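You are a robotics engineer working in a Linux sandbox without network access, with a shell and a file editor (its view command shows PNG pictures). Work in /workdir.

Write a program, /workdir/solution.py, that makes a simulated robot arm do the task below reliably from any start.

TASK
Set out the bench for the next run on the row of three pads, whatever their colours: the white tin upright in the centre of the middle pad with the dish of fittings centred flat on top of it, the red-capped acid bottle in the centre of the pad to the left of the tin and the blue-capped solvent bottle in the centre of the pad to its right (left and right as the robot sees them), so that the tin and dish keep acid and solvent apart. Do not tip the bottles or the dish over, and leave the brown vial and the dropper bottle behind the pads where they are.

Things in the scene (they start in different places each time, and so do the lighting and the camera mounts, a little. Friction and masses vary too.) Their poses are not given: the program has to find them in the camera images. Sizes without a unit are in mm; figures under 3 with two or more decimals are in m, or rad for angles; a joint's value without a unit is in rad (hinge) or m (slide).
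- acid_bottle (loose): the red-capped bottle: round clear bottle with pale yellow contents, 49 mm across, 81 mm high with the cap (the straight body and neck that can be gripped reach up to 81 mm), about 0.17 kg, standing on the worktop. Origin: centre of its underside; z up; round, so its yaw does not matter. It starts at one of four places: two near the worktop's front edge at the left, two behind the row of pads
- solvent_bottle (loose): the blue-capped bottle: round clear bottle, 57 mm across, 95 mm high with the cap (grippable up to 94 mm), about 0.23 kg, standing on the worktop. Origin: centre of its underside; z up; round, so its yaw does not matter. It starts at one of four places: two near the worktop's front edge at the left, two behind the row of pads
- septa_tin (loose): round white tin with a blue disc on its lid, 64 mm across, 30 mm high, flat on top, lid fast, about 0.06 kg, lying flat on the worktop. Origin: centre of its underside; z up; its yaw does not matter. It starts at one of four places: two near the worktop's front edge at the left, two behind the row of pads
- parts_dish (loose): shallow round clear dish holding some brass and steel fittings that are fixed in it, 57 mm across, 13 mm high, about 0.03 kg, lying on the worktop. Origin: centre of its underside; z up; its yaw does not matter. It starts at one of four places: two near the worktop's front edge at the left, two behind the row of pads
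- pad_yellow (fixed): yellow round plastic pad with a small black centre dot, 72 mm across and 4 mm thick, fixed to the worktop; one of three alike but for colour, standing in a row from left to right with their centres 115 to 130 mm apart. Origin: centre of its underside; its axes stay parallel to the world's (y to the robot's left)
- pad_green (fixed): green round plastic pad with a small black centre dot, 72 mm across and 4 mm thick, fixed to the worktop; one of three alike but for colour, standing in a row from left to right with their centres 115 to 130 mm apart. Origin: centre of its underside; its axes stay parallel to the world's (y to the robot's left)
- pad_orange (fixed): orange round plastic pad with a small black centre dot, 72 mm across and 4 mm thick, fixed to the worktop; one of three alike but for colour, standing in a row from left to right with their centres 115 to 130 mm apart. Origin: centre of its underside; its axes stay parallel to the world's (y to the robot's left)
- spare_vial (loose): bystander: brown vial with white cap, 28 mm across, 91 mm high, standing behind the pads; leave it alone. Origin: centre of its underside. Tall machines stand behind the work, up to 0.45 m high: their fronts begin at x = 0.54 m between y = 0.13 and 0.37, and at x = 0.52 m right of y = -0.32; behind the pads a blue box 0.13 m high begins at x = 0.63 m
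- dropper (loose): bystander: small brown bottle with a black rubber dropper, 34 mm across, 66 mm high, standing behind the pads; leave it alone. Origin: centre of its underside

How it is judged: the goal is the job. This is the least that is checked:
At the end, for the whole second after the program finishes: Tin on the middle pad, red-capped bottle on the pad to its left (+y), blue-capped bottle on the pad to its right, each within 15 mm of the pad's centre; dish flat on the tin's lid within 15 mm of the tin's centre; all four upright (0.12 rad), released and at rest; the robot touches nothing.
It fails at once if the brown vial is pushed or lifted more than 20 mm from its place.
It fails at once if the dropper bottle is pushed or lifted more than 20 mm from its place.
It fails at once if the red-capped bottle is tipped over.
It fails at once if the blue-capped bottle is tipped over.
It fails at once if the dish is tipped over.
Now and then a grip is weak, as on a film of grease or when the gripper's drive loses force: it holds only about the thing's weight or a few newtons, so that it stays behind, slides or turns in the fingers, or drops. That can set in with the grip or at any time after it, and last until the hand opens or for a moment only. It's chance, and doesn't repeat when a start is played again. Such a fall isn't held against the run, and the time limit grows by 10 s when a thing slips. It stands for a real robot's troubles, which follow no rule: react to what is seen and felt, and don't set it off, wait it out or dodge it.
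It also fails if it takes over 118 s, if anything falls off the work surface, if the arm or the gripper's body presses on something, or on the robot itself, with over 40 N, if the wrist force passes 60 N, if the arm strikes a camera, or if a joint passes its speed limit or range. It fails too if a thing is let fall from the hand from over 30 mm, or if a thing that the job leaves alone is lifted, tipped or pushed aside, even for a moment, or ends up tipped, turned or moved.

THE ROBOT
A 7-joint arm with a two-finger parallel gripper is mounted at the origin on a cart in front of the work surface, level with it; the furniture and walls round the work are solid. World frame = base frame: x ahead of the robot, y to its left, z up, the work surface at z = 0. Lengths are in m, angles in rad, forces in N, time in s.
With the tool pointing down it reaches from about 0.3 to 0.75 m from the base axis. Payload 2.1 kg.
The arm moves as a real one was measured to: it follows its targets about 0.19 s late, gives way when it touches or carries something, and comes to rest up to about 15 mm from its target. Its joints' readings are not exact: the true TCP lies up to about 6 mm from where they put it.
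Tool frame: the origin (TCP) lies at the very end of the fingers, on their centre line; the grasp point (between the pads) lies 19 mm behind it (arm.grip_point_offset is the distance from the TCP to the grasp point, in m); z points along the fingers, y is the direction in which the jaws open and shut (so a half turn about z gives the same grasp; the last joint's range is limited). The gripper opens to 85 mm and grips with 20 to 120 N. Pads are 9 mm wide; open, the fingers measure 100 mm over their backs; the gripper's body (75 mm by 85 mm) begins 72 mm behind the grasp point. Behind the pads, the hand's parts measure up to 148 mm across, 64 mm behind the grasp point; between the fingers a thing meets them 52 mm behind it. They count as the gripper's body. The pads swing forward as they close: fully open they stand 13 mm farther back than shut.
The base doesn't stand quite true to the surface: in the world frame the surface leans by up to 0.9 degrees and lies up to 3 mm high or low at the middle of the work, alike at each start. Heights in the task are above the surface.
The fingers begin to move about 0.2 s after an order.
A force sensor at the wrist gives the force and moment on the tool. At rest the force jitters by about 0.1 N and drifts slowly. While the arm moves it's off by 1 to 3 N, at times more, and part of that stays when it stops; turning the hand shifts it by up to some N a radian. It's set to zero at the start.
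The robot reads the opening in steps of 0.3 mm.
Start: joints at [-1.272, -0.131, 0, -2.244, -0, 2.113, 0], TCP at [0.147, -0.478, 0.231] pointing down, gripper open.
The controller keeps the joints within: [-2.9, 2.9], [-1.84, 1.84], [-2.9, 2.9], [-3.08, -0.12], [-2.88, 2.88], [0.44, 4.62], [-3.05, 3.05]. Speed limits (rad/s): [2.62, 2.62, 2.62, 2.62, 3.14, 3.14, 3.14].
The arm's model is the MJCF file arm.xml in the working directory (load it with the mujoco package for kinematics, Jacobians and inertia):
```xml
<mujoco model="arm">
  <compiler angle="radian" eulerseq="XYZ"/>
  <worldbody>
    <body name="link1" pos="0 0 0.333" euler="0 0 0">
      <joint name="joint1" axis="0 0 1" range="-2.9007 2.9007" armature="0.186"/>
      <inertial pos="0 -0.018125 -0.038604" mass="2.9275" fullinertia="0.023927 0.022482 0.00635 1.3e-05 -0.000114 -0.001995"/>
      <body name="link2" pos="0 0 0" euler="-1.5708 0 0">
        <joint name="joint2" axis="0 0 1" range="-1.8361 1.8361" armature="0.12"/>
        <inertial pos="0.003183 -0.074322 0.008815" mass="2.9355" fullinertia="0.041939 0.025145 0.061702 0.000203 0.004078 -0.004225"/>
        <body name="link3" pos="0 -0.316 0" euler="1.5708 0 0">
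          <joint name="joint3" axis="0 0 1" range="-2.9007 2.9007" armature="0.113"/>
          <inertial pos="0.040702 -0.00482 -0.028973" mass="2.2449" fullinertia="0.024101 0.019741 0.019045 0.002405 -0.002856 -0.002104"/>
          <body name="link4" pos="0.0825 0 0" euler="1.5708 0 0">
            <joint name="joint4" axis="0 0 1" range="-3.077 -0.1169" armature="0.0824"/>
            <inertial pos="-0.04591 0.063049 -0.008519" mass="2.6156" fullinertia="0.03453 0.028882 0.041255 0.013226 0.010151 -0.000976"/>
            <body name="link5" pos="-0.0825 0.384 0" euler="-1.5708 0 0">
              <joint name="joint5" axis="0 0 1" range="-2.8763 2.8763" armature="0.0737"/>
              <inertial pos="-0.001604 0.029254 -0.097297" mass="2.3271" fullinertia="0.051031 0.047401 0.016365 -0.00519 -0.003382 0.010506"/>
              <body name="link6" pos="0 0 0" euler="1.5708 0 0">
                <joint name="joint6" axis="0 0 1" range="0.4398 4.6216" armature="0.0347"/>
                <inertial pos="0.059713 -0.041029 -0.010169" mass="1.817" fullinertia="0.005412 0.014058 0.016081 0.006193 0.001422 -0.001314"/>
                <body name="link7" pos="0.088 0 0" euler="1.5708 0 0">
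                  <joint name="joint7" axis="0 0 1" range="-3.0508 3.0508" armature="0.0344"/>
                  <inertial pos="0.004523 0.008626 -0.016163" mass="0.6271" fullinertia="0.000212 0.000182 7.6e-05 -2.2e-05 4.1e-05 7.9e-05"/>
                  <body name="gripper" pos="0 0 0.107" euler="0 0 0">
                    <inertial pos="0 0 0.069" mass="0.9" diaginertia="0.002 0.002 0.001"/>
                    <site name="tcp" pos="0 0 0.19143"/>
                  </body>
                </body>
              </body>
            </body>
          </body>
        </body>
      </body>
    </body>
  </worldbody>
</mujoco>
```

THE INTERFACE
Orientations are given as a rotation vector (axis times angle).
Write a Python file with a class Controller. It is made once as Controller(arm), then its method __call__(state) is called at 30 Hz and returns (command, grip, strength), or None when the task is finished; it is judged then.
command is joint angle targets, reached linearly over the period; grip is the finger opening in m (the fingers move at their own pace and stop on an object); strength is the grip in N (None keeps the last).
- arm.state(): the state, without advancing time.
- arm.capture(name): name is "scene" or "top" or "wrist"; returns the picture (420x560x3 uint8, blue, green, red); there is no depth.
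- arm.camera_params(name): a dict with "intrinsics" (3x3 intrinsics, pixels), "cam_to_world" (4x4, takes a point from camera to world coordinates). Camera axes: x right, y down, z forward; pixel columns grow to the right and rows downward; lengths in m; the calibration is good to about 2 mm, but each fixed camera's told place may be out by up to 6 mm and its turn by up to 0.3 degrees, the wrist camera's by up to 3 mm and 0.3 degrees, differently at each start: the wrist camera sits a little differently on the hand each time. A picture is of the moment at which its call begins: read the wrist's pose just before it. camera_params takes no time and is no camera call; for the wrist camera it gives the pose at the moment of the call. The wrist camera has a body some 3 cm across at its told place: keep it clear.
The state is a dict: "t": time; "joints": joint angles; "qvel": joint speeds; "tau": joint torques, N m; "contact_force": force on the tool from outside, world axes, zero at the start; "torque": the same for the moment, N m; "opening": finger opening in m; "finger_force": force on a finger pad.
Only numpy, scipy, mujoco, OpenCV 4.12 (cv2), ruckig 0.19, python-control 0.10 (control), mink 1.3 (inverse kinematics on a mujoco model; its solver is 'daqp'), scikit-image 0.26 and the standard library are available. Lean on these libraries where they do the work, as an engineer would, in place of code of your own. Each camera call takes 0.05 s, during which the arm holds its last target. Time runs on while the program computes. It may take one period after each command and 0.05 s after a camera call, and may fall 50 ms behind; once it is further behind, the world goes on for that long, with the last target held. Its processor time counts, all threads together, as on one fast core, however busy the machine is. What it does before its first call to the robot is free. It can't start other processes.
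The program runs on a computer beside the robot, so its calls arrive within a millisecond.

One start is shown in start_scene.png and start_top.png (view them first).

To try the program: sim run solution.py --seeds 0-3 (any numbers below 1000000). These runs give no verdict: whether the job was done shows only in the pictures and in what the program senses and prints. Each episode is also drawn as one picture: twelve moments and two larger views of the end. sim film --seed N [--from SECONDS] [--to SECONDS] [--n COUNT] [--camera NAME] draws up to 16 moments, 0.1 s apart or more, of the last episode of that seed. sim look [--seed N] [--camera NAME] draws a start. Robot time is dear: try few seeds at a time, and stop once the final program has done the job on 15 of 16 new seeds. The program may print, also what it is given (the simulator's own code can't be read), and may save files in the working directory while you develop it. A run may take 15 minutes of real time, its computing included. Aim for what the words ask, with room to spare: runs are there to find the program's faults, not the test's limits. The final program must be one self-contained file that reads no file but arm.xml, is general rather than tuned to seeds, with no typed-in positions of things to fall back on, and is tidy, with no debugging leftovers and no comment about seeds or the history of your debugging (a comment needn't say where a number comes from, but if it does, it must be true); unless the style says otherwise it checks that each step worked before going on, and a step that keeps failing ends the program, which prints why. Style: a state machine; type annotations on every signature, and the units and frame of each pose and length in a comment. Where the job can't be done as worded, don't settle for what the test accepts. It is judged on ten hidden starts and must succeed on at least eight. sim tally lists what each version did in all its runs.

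```bash
cd /workdir; ls -la; sim --help; nproc; python -V
```

View /workdir/start_scene.png

View /workdir/start_top.png

```text
total 636
drwxr-xr-x  3 agent agent   4096 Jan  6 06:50 .
drwxr-xr-x 23 root  root    4096 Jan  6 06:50 ..
-rw-r--r--  1 agent agent   2520 Jan  1  1970 arm.xml
drwxr-xr-x  2 agent agent   4096 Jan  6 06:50 pics
-rw-r--r--  1 agent agent 392587 Jan  1  1970 start_scene.png
-rw-r--r--  1 agent agent 238087 Jan  1  1970 start_top.png
usage: sim [-h] {run,look,film,tally} ...

positional arguments:
  {run,look,film,tally}

options:
  -h, --help            show this help message and exit
4
Python 3.13.15
```

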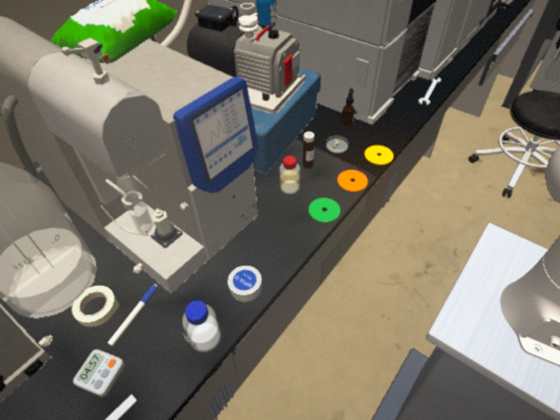

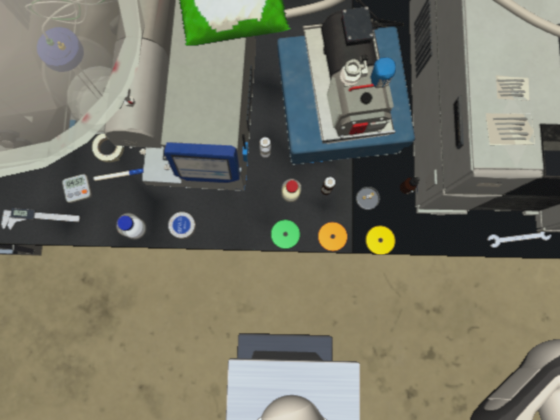

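```bash
cd /workdir; sim run --help; sim look --help; sim film --help; ls pics; for s in 0 1 2 3 4 5; do sim look --seed $s --camera top; done; sim look --seed 0 --camera wrist; ls pics
```

```text
usage: sim run [-h] [--seeds SEEDS] [--film] program

positional arguments:
  program

options:
  -h, --help     show this help message and exit
  --seeds SEEDS
  --film
usage: sim look [-h] [--seed SEED] [--camera CAMERA]

options:
  -h, --help       show this help message and exit
  --seed SEED
  --camera CAMERA
usage: sim film [-h] [--seed SEED] [--from START] [--to STOP] [--n N]
                [--camera CAMERA]

options:
  -h, --help       show this help message and exit
  --seed SEED
  --from START
  --to STOP
  --n N
  --camera CAMERA
picture: /workdir/pics/look_1.png
picture: /workdir/pics/look_2.png
picture: /workdir/pics/look_3.png
picture: /workdir/pics/look_4.png
picture: /workdir/pics/look_5.png
picture: /workdir/pics/look_6.png
picture: /workdir/pics/look_7.png
look_1.png
look_2.png
look_3.png
look_4.png
look_5.png
look_6.png
look_7.png
```

```bash
cd /workdir; python -c "
import cv2,numpy as np
ims=[cv2.imread(f'pics/look_{i}.png') for i in range(1,8)]
print([i.shape for i in ims])
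c=[cv2.resize(i[110:280,80:460],None,fx=2.4,fy=2.4,interpolation=cv2.INTER_CUBIC) for i in ims[:6]]
cv2.imwrite('m.png',np.vstack([np.hstack(c[i:i+2]) for i in (0,2,4)]))
"
```

View /workdir/m.png

View /workdir/pics/look_7.png

```text
[(420, 560, 3), (420, 560, 3), (420, 560, 3), (420, 560, 3), (420, 560, 3), (420, 560, 3), (420, 560, 3)]
```

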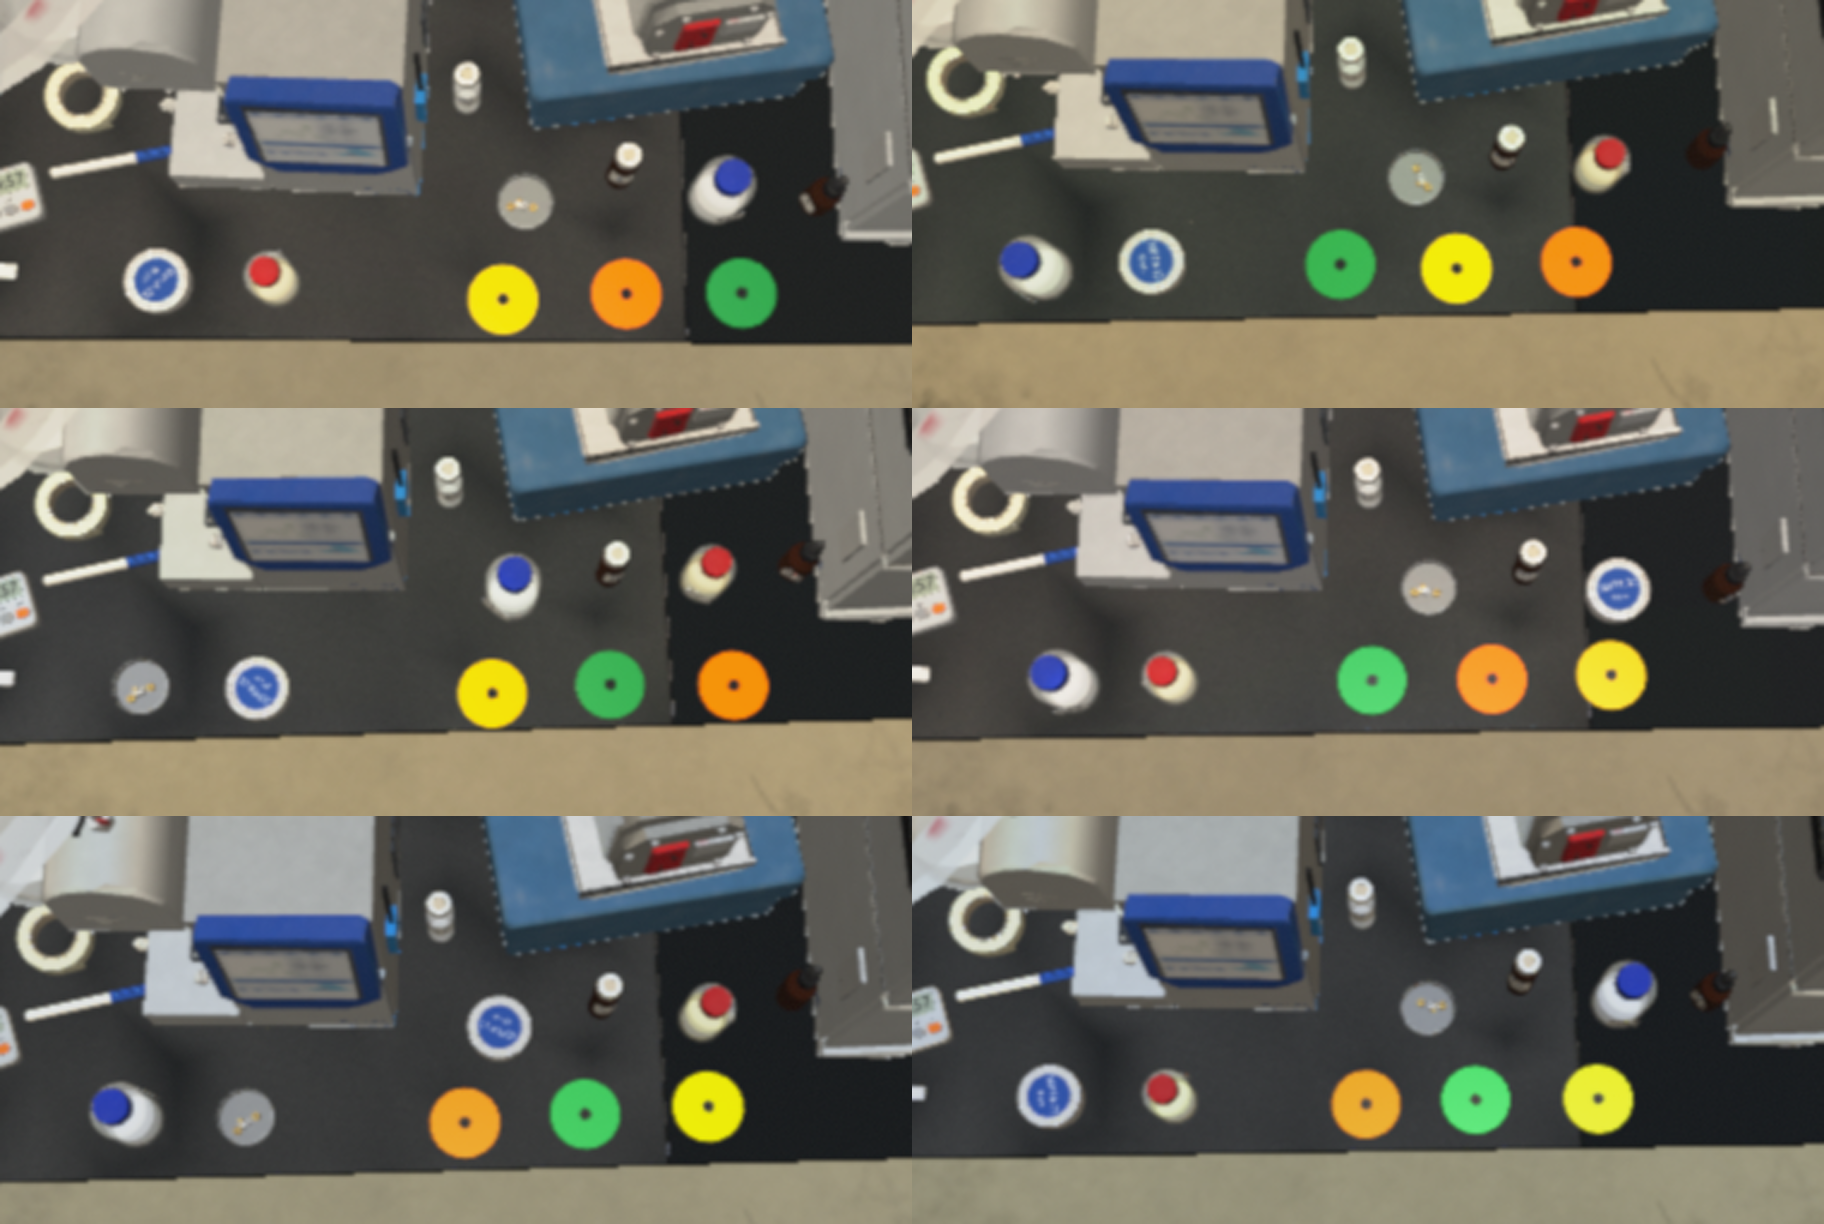

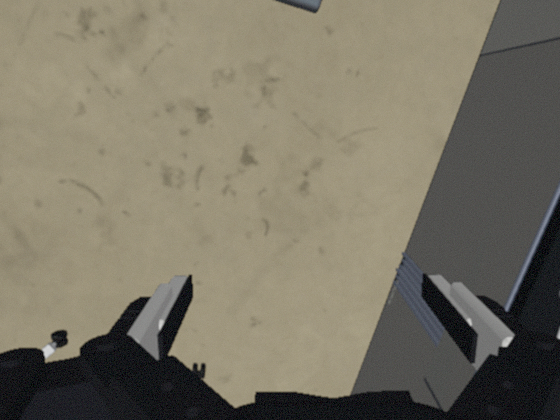

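```bash
cd /workdir; mkdir -p d; cat > probe0.py <<'E'
import numpy as np, pickle, time, os
class Controller:
    def __init__(s, arm):
        s.arm=arm
        print([a for a in dir(arm) if not a.startswith('_')], arm.grip_point_offset)
        d={n:(arm.camera_params(n),arm.capture(n)) for n in ('top','scene','wrist')}
        d['state']=arm.state()
        np.set_printoptions(precision=4,suppress=True)
        for n in ('top','scene','wrist'): print(n,d[n][0])
        print(d['state'], os.getcwd())
        pickle.dump(d,open(f'd/p0_{time.time():.2f}.pk','wb'))
    def __call__(s,st): return None
E
sim run probe0.py --seeds 0-1; ls d pics
```

```text
seed 0: ran (1.45 s)
  peaks (forces smoothed over 0.04 s; joint_speed as a share of its limit): {'wrist_N': 0.04, 'joint_speed': 0.0}
  printed:
    ['IKError', 'camera_params', 'capture', 'grip_point_offset', 'state'] 0.0187
    top {'intrinsics': array([[538.3603,   0.    , 276.2968],
           [  0.    , 538.3603, 202.5199],
           [  0.    ,   0.    ,   1.    ]]), 'cam_to_world': array([[ 0.0026, -0.9816,  0.1908,  0.2842],
           [-1.    , -0.0018,  0.0045,  0.0725],
           [-0.0041, -0.1908, -0.9816,  1.3258],
           [ 0.    ,  0.    ,  0.    ,  1.    ]])}
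    scene {'intrinsics': array([[408.7325,   0.    , 281.3763],
           [  0.    , 408.7325, 200.639 ],
           [  0.    ,   0.    ,   1.    ]]), 'cam_to_world': array([[-0.8336, -0.3896,  0.3916,  0.1442],
           [-0.5519,  0.6163, -0.5618,  0.5617],
           [-0.0224, -0.6844, -0.7288,  0.6986],
           [ 0.    ,  0.    ,  0.    ,  1.    ]])}
    wrist {'intrinsics': array([[451.5803,   0.    , 279.9241],
           [  0.    , 451.5803, 208.953 ],
           [  0.    ,   0.    ,   1.    ]]), 'cam_to_world': array([[ 0.9555,  0.2871,  0.0682,  0.1195],
           [ 0.2951, -0.9298, -0.2199, -0.4182],
           [ 0.0003,  0.2302, -0.9731,  0.4019],
           [ 0.    ,  0.    ,  0.    ,  1.    ]])}
    {'t': 0.15, 'joints': array([-1.272 , -0.1287, -0.    , -2.2432, -0.    ,  2.1123,  0.    ]), 'qvel': array([-0.0008,  0.0002, -0.0004, -0.0004, -0.0002, -0.0004, -0.0002]), 'tau': array([ -0.0787, -26.354 ,  -0.2109,  23.372 ,   0.6958,   2.4574,
             0.0205]), 'contact_force': array([ 0.0109,  0.0788, -0.0533]), 'torque': array([ 0.0055,  0.0019, -0.0006]), 'finger_force': 0.0, 'opening': 0.08539799999999999} /workdir
seed 1: ran (1.45 s)
  peaks (forces smoothed over 0.04 s; joint_speed as a share of its limit): {'wrist_N': 0.04, 'joint_speed': 0.0}
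  printed:
    ['IKError', 'camera_params', 'capture', 'grip_point_offset', 'state'] 0.0187
    top {'intrinsics': array([[538.3603,   0.    , 276.2968],
           [  0.    , 538.3603, 202.5199],
           [  0.    ,   0.    ,   1.    ]]), 'cam_to_world': array([[-0.0191, -0.9858,  0.1667,  0.284 ],
           [-0.9998,  0.0193, -0.0003,  0.0618],
           [-0.0029, -0.1667, -0.986 ,  1.3212],
           [ 0.    ,  0.    ,  0.    ,  1.    ]])}
    scene {'intrinsics': array([[408.7325,   0.    , 281.3763],
           [  0.    , 408.7325, 200.639 ],
           [  0.    ,   0.    ,   1.    ]]), 'cam_to_world': array([[-0.7983, -0.4342,  0.4174,  0.1604],
           [-0.6022,  0.586 , -0.5422,  0.5801],
           [-0.0091, -0.6842, -0.7293,  0.7014],
           [ 0.    ,  0.    ,  0.    ,  1.    ]])}
    wrist {'intrinsics': array([[451.5803,   0.    , 279.9241],
           [  0.    , 451.5803, 208.953 ],
           [  0.    ,   0.    ,   1.    ]]), 'cam_to_world': array([[ 0.9555,  0.2871,  0.0682,  0.1195],
           [ 0.2951, -0.9298, -0.2199, -0.4182],
           [ 0.0003,  0.2302, -0.9731,  0.4019],
           [ 0.    ,  0.    ,  0.    ,  1.    ]])}
    {'t': 0.15, 'joints': array([-1.272 , -0.1287,  0.    , -2.2432, -0.    ,  2.1123, -0.    ]), 'qvel': array([ 0.0002, -0.0013, -0.0004, -0.0003,  0.0005,  0.0006,  0.0008]), 'tau': array([ -0.0775, -26.3551,  -0.2171,  23.3714,   0.6889,   2.4675,
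             0.0232]), 'contact_force': array([0.0644, 0.0152, 0.0224]), 'torque': array([-0.0037, -0.0015, -0.004 ]), 'finger_force': 0.0, 'opening': 0.08539799999999999} /workdir
2 run
d:
p0_1799218315.30.pk
p0_1799218315.39.pk

pics:
look_1.png
look_2.png
look_3.png
look_4.png
look_5.png
look_6.png
look_7.png
```

```bash
cd /workdir; cat > a.py <<'E'
import pickle,glob,numpy as np,mujoco,cv2
np.set_printoptions(precision=4,suppress=True)
m=mujoco.MjModel.from_xml_path('arm.xml');dd=mujoco.MjData(m)
for f in sorted(glob.glob('d/p0*')):
    d=pickle.load(open(f,'rb'))
    dd.qpos[:]=d['state']['joints'];mujoco.mj_kinematics(m,dd)
    T=np.eye(4);T[:3,:3]=dd.site_xmat[0].reshape(3,3);T[:3,3]=dd.site_xpos[0]
    print(T);print(np.linalg.inv(T)@d['wrist'][0]['cam_to_world'])
    p,im=d['top'];K=p['intrinsics'];C=p['cam_to_world']
    # ortho
    xs=np.arange(0.75,0.3,-0.0007);ys=np.arange(0.65,-0.5,-0.0007)
    X,Y=np.meshgrid(xs,ys,indexing='ij');P=np.stack([X,Y,0*X],-1)
    c=(P-C[:3,3])@C[:3,:3];u=c@K.T;u=u[...,:2]/u[...,2:]
    o=cv2.remap(im,u[...,0].astype('f'),u[...,1].astype('f'),cv2.INTER_CUBIC)
    for x in np.arange(0.3,0.75,0.05):
        r=int((0.75-x)/0.0007);cv2.line(o,(0,r),(2000,r),(0,255,255),1);cv2.putText(o,f'{x:.2f}',(0,r),0,.5,(0,0,255))
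    for y in np.arange(-0.5,0.65,0.1):
        r=int((0.65-y)/0.0007);cv2.line(o,(r,0),(r,2000),(0,255,255),1);cv2.putText(o,f'{y:.1f}',(r,630),0,.5,(0,0,255))
    cv2.imwrite('m.png',o)
E
python a.py
```

View /workdir/m.png

```text
[[ 0.2944 -0.9557 -0.0006  0.1472]
 [-0.9557 -0.2944  0.0021 -0.4778]
 [-0.0021 -0.     -1.      0.2303]
 [ 0.      0.      0.      1.    ]]
[[-0.0007  0.9726  0.2323 -0.0655]
 [-1.     -0.0006 -0.0005  0.0089]
 [-0.0003 -0.2323  0.9726 -0.1715]
 [ 0.      0.      0.      1.    ]]
[[ 0.2944 -0.9557 -0.0006  0.1472]
 [-0.9557 -0.2944  0.0021 -0.4778]
 [-0.0021 -0.     -1.      0.2303]
 [ 0.      0.      0.      1.    ]]
[[-0.0007  0.9726  0.2323 -0.0655]
 [-1.     -0.0006 -0.0005  0.0089]
 [-0.0003 -0.2323  0.9726 -0.1715]
 [ 0.      0.      0.      1.    ]]
```

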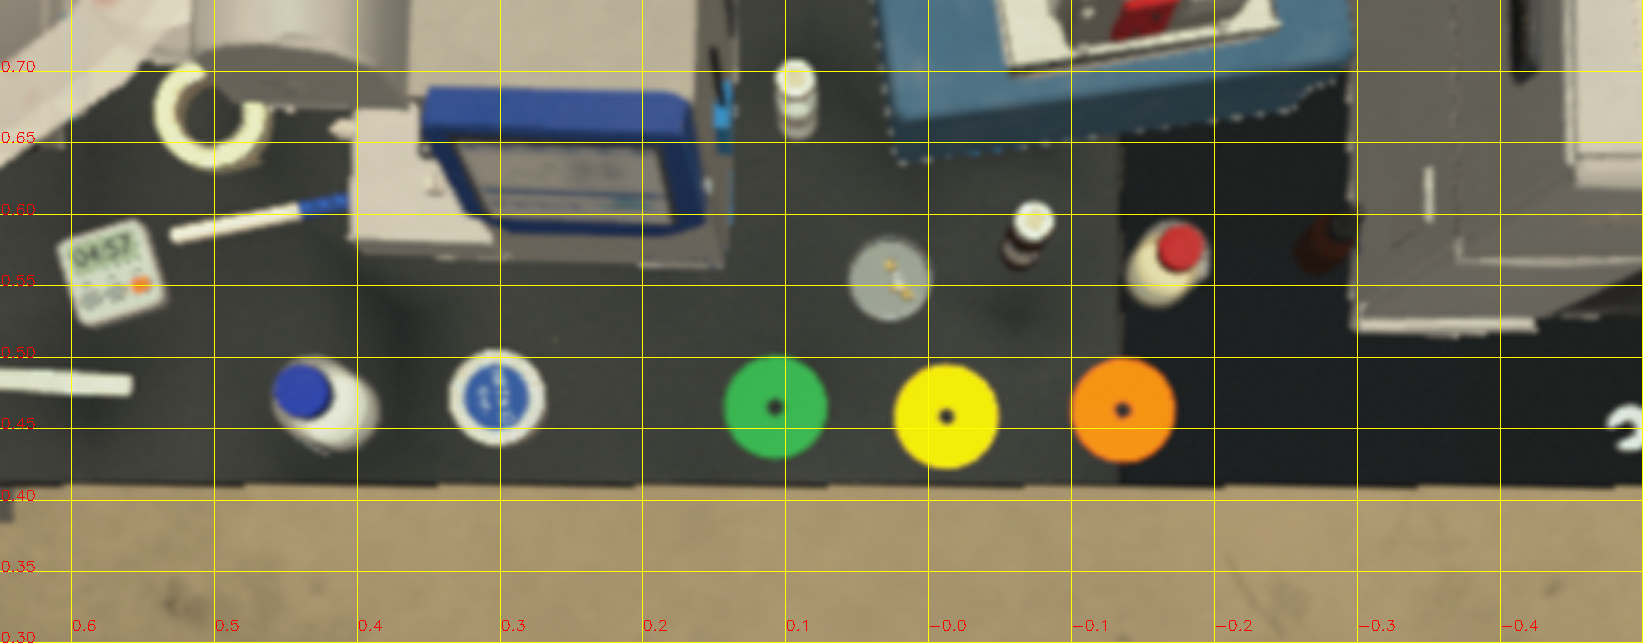

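```bash
cd /workdir; cat > probe1.py <<'E'
import numpy as np, pickle, time, mujoco, mink
from ruckig import Ruckig, InputParameter, Trajectory, Synchronization
from scipy.spatial.transform import Rotation as Rot
DT=1/30
def R(y): return np.array([[np.cos(y),np.sin(y),0],[np.sin(y),-np.cos(y),0],[0,0,-1.]])
class Controller:
    def __init__(s, arm):
        s.arm=arm; s.m=mujoco.MjModel.from_xml_path('arm.xml'); s.cfg=mink.Configuration(s.m); s.d=mujoco.MjData(s.m)
        s.task=mink.FrameTask('tcp','site',1.,1.); s.post=mink.PostureTask(s.m,cost=[0,0,0.05,0,0,0,0])
        s.st=arm.state(); s.cfg.update(s.st['joints']); s.post.set_target(np.zeros(7))
        T=s.fk(s.st['joints']); s.pose=np.r_[T[:3,3],np.arctan2(T[1,0],T[0,0])]
        s.log=[];s.ims=[];s.g=s.run();s.grip=0.085;s.bias=np.zeros(7);s.hist=[s.st['joints']]*8
    def fk(s,q):
        s.d.qpos[:]=q;mujoco.mj_kinematics(s.m,s.d);T=np.eye(4);T[:3,:3]=s.d.site_xmat[0].reshape(3,3);T[:3,3]=s.d.site_xpos[0];return T
    def ik(s,p):
        s.task.set_target(mink.SE3.from_rotation_and_translation(mink.SO3.from_matrix(R(p[3])),p[:3]))
        for _ in range(2): s.cfg.integrate_inplace(mink.solve_ik(s.cfg,[s.task,s.post],DT,'daqp',1e-6),DT)
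        return s.cfg.q.copy()
    def tick(s,ki=0):
        q=s.ik(s.pose); s.hist.append(q)
        s.bias+=ki*DT*(s.hist[-7]-s.st['joints'])
        s.log.append((s.st,s.pose.copy(),q,s.bias.copy()))
        return q+s.bias,s.grip,40
    def move(s,p,v=0.3,ki=0):
        i=InputParameter(4);i.current_position=s.pose;i.target_position=p;i.max_velocity=[v,v,v,1.2];i.max_acceleration=[.8,.8,.8,3];i.max_jerk=[4,4,4,15];i.synchronization=Synchronization.Phase
        tr=Trajectory(4);Ruckig(4).calculate(i,tr)
        for t in np.arange(DT,tr.duration+DT,DT):
            s.pose=np.array(tr.at_time(min(t,tr.duration))[0]); yield s.tick(ki)
    def wait(s,t,ki=0):
        for _ in range(int(t/DT)): yield s.tick(ki)
    def snap(s,names=('wrist',)):
        for n in names:
            st=s.arm.state();p=s.arm.camera_params(n);s.ims.append((n,st,s.fk(st['joints']),p,s.arm.capture(n)))
    def run(s):
        s.snap(('top','scene','wrist'))
        yield from s.move([0.38,-0.2,0.22,0]); 
        for k,p in enumerate([[0.55,-0.16,0.15,0],[0.54,0.01,0.15,0],[0.46,-0.013,0.12,0],[0.46,-0.013,0.12,1.57],[0.46,-0.013,0.12,-1.57],[0.44,0.107,0.14,0.6],[0.43,0.3,0.14,0.6],[0.44,0.41,0.14,0.6]]):
            yield from s.move(p)
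            yield from s.wait(0.6); yield from s.wait(1.2,3.)
            s.snap(('wrist','scene','top'))
        for g in (0.064,0.035,0.0):
            s.grip=g; yield from s.wait(0.8); s.snap()
        pickle.dump((s.log,s.ims),open('d/p1.pk','wb'))
    def __call__(s,st):
        s.st=st; return next(s.g,None)
E
sim run probe1.py --seeds 1; ls pics
cat > a.py <<'E'
import pickle,numpy as np,cv2
log,ims=pickle.load(open('d/p1.pk','rb'))
w=[i[4] for i in ims if i[0]=='wrist']
cv2.imwrite('m.png',np.vstack([np.hstack(w[i:i+3]) for i in (0,3,6,9)]))
w=[i[4] for i in ims if i[0]=='scene']
cv2.imwrite('m2.png',np.vstack([np.hstack(w[i:i+3]) for i in (0,3,6)]))
E
python a.py; python -c "import matplotlib"
```

View /workdir/m.png

View /workdir/m2.png

```text
seed 1: ran (34.37 s, 0.07 s of it while the program computed)
  peaks (forces smoothed over 0.04 s; joint_speed as a share of its limit): {'wrist_N': 1.48, 'joint_speed': 0.38}
seed 1 drawn, picture: /workdir/pics/film_3_1.png
1 run
film_3_1.png
look_1.png
look_2.png
look_3.png
look_4.png
look_5.png
look_6.png
look_7.png
```

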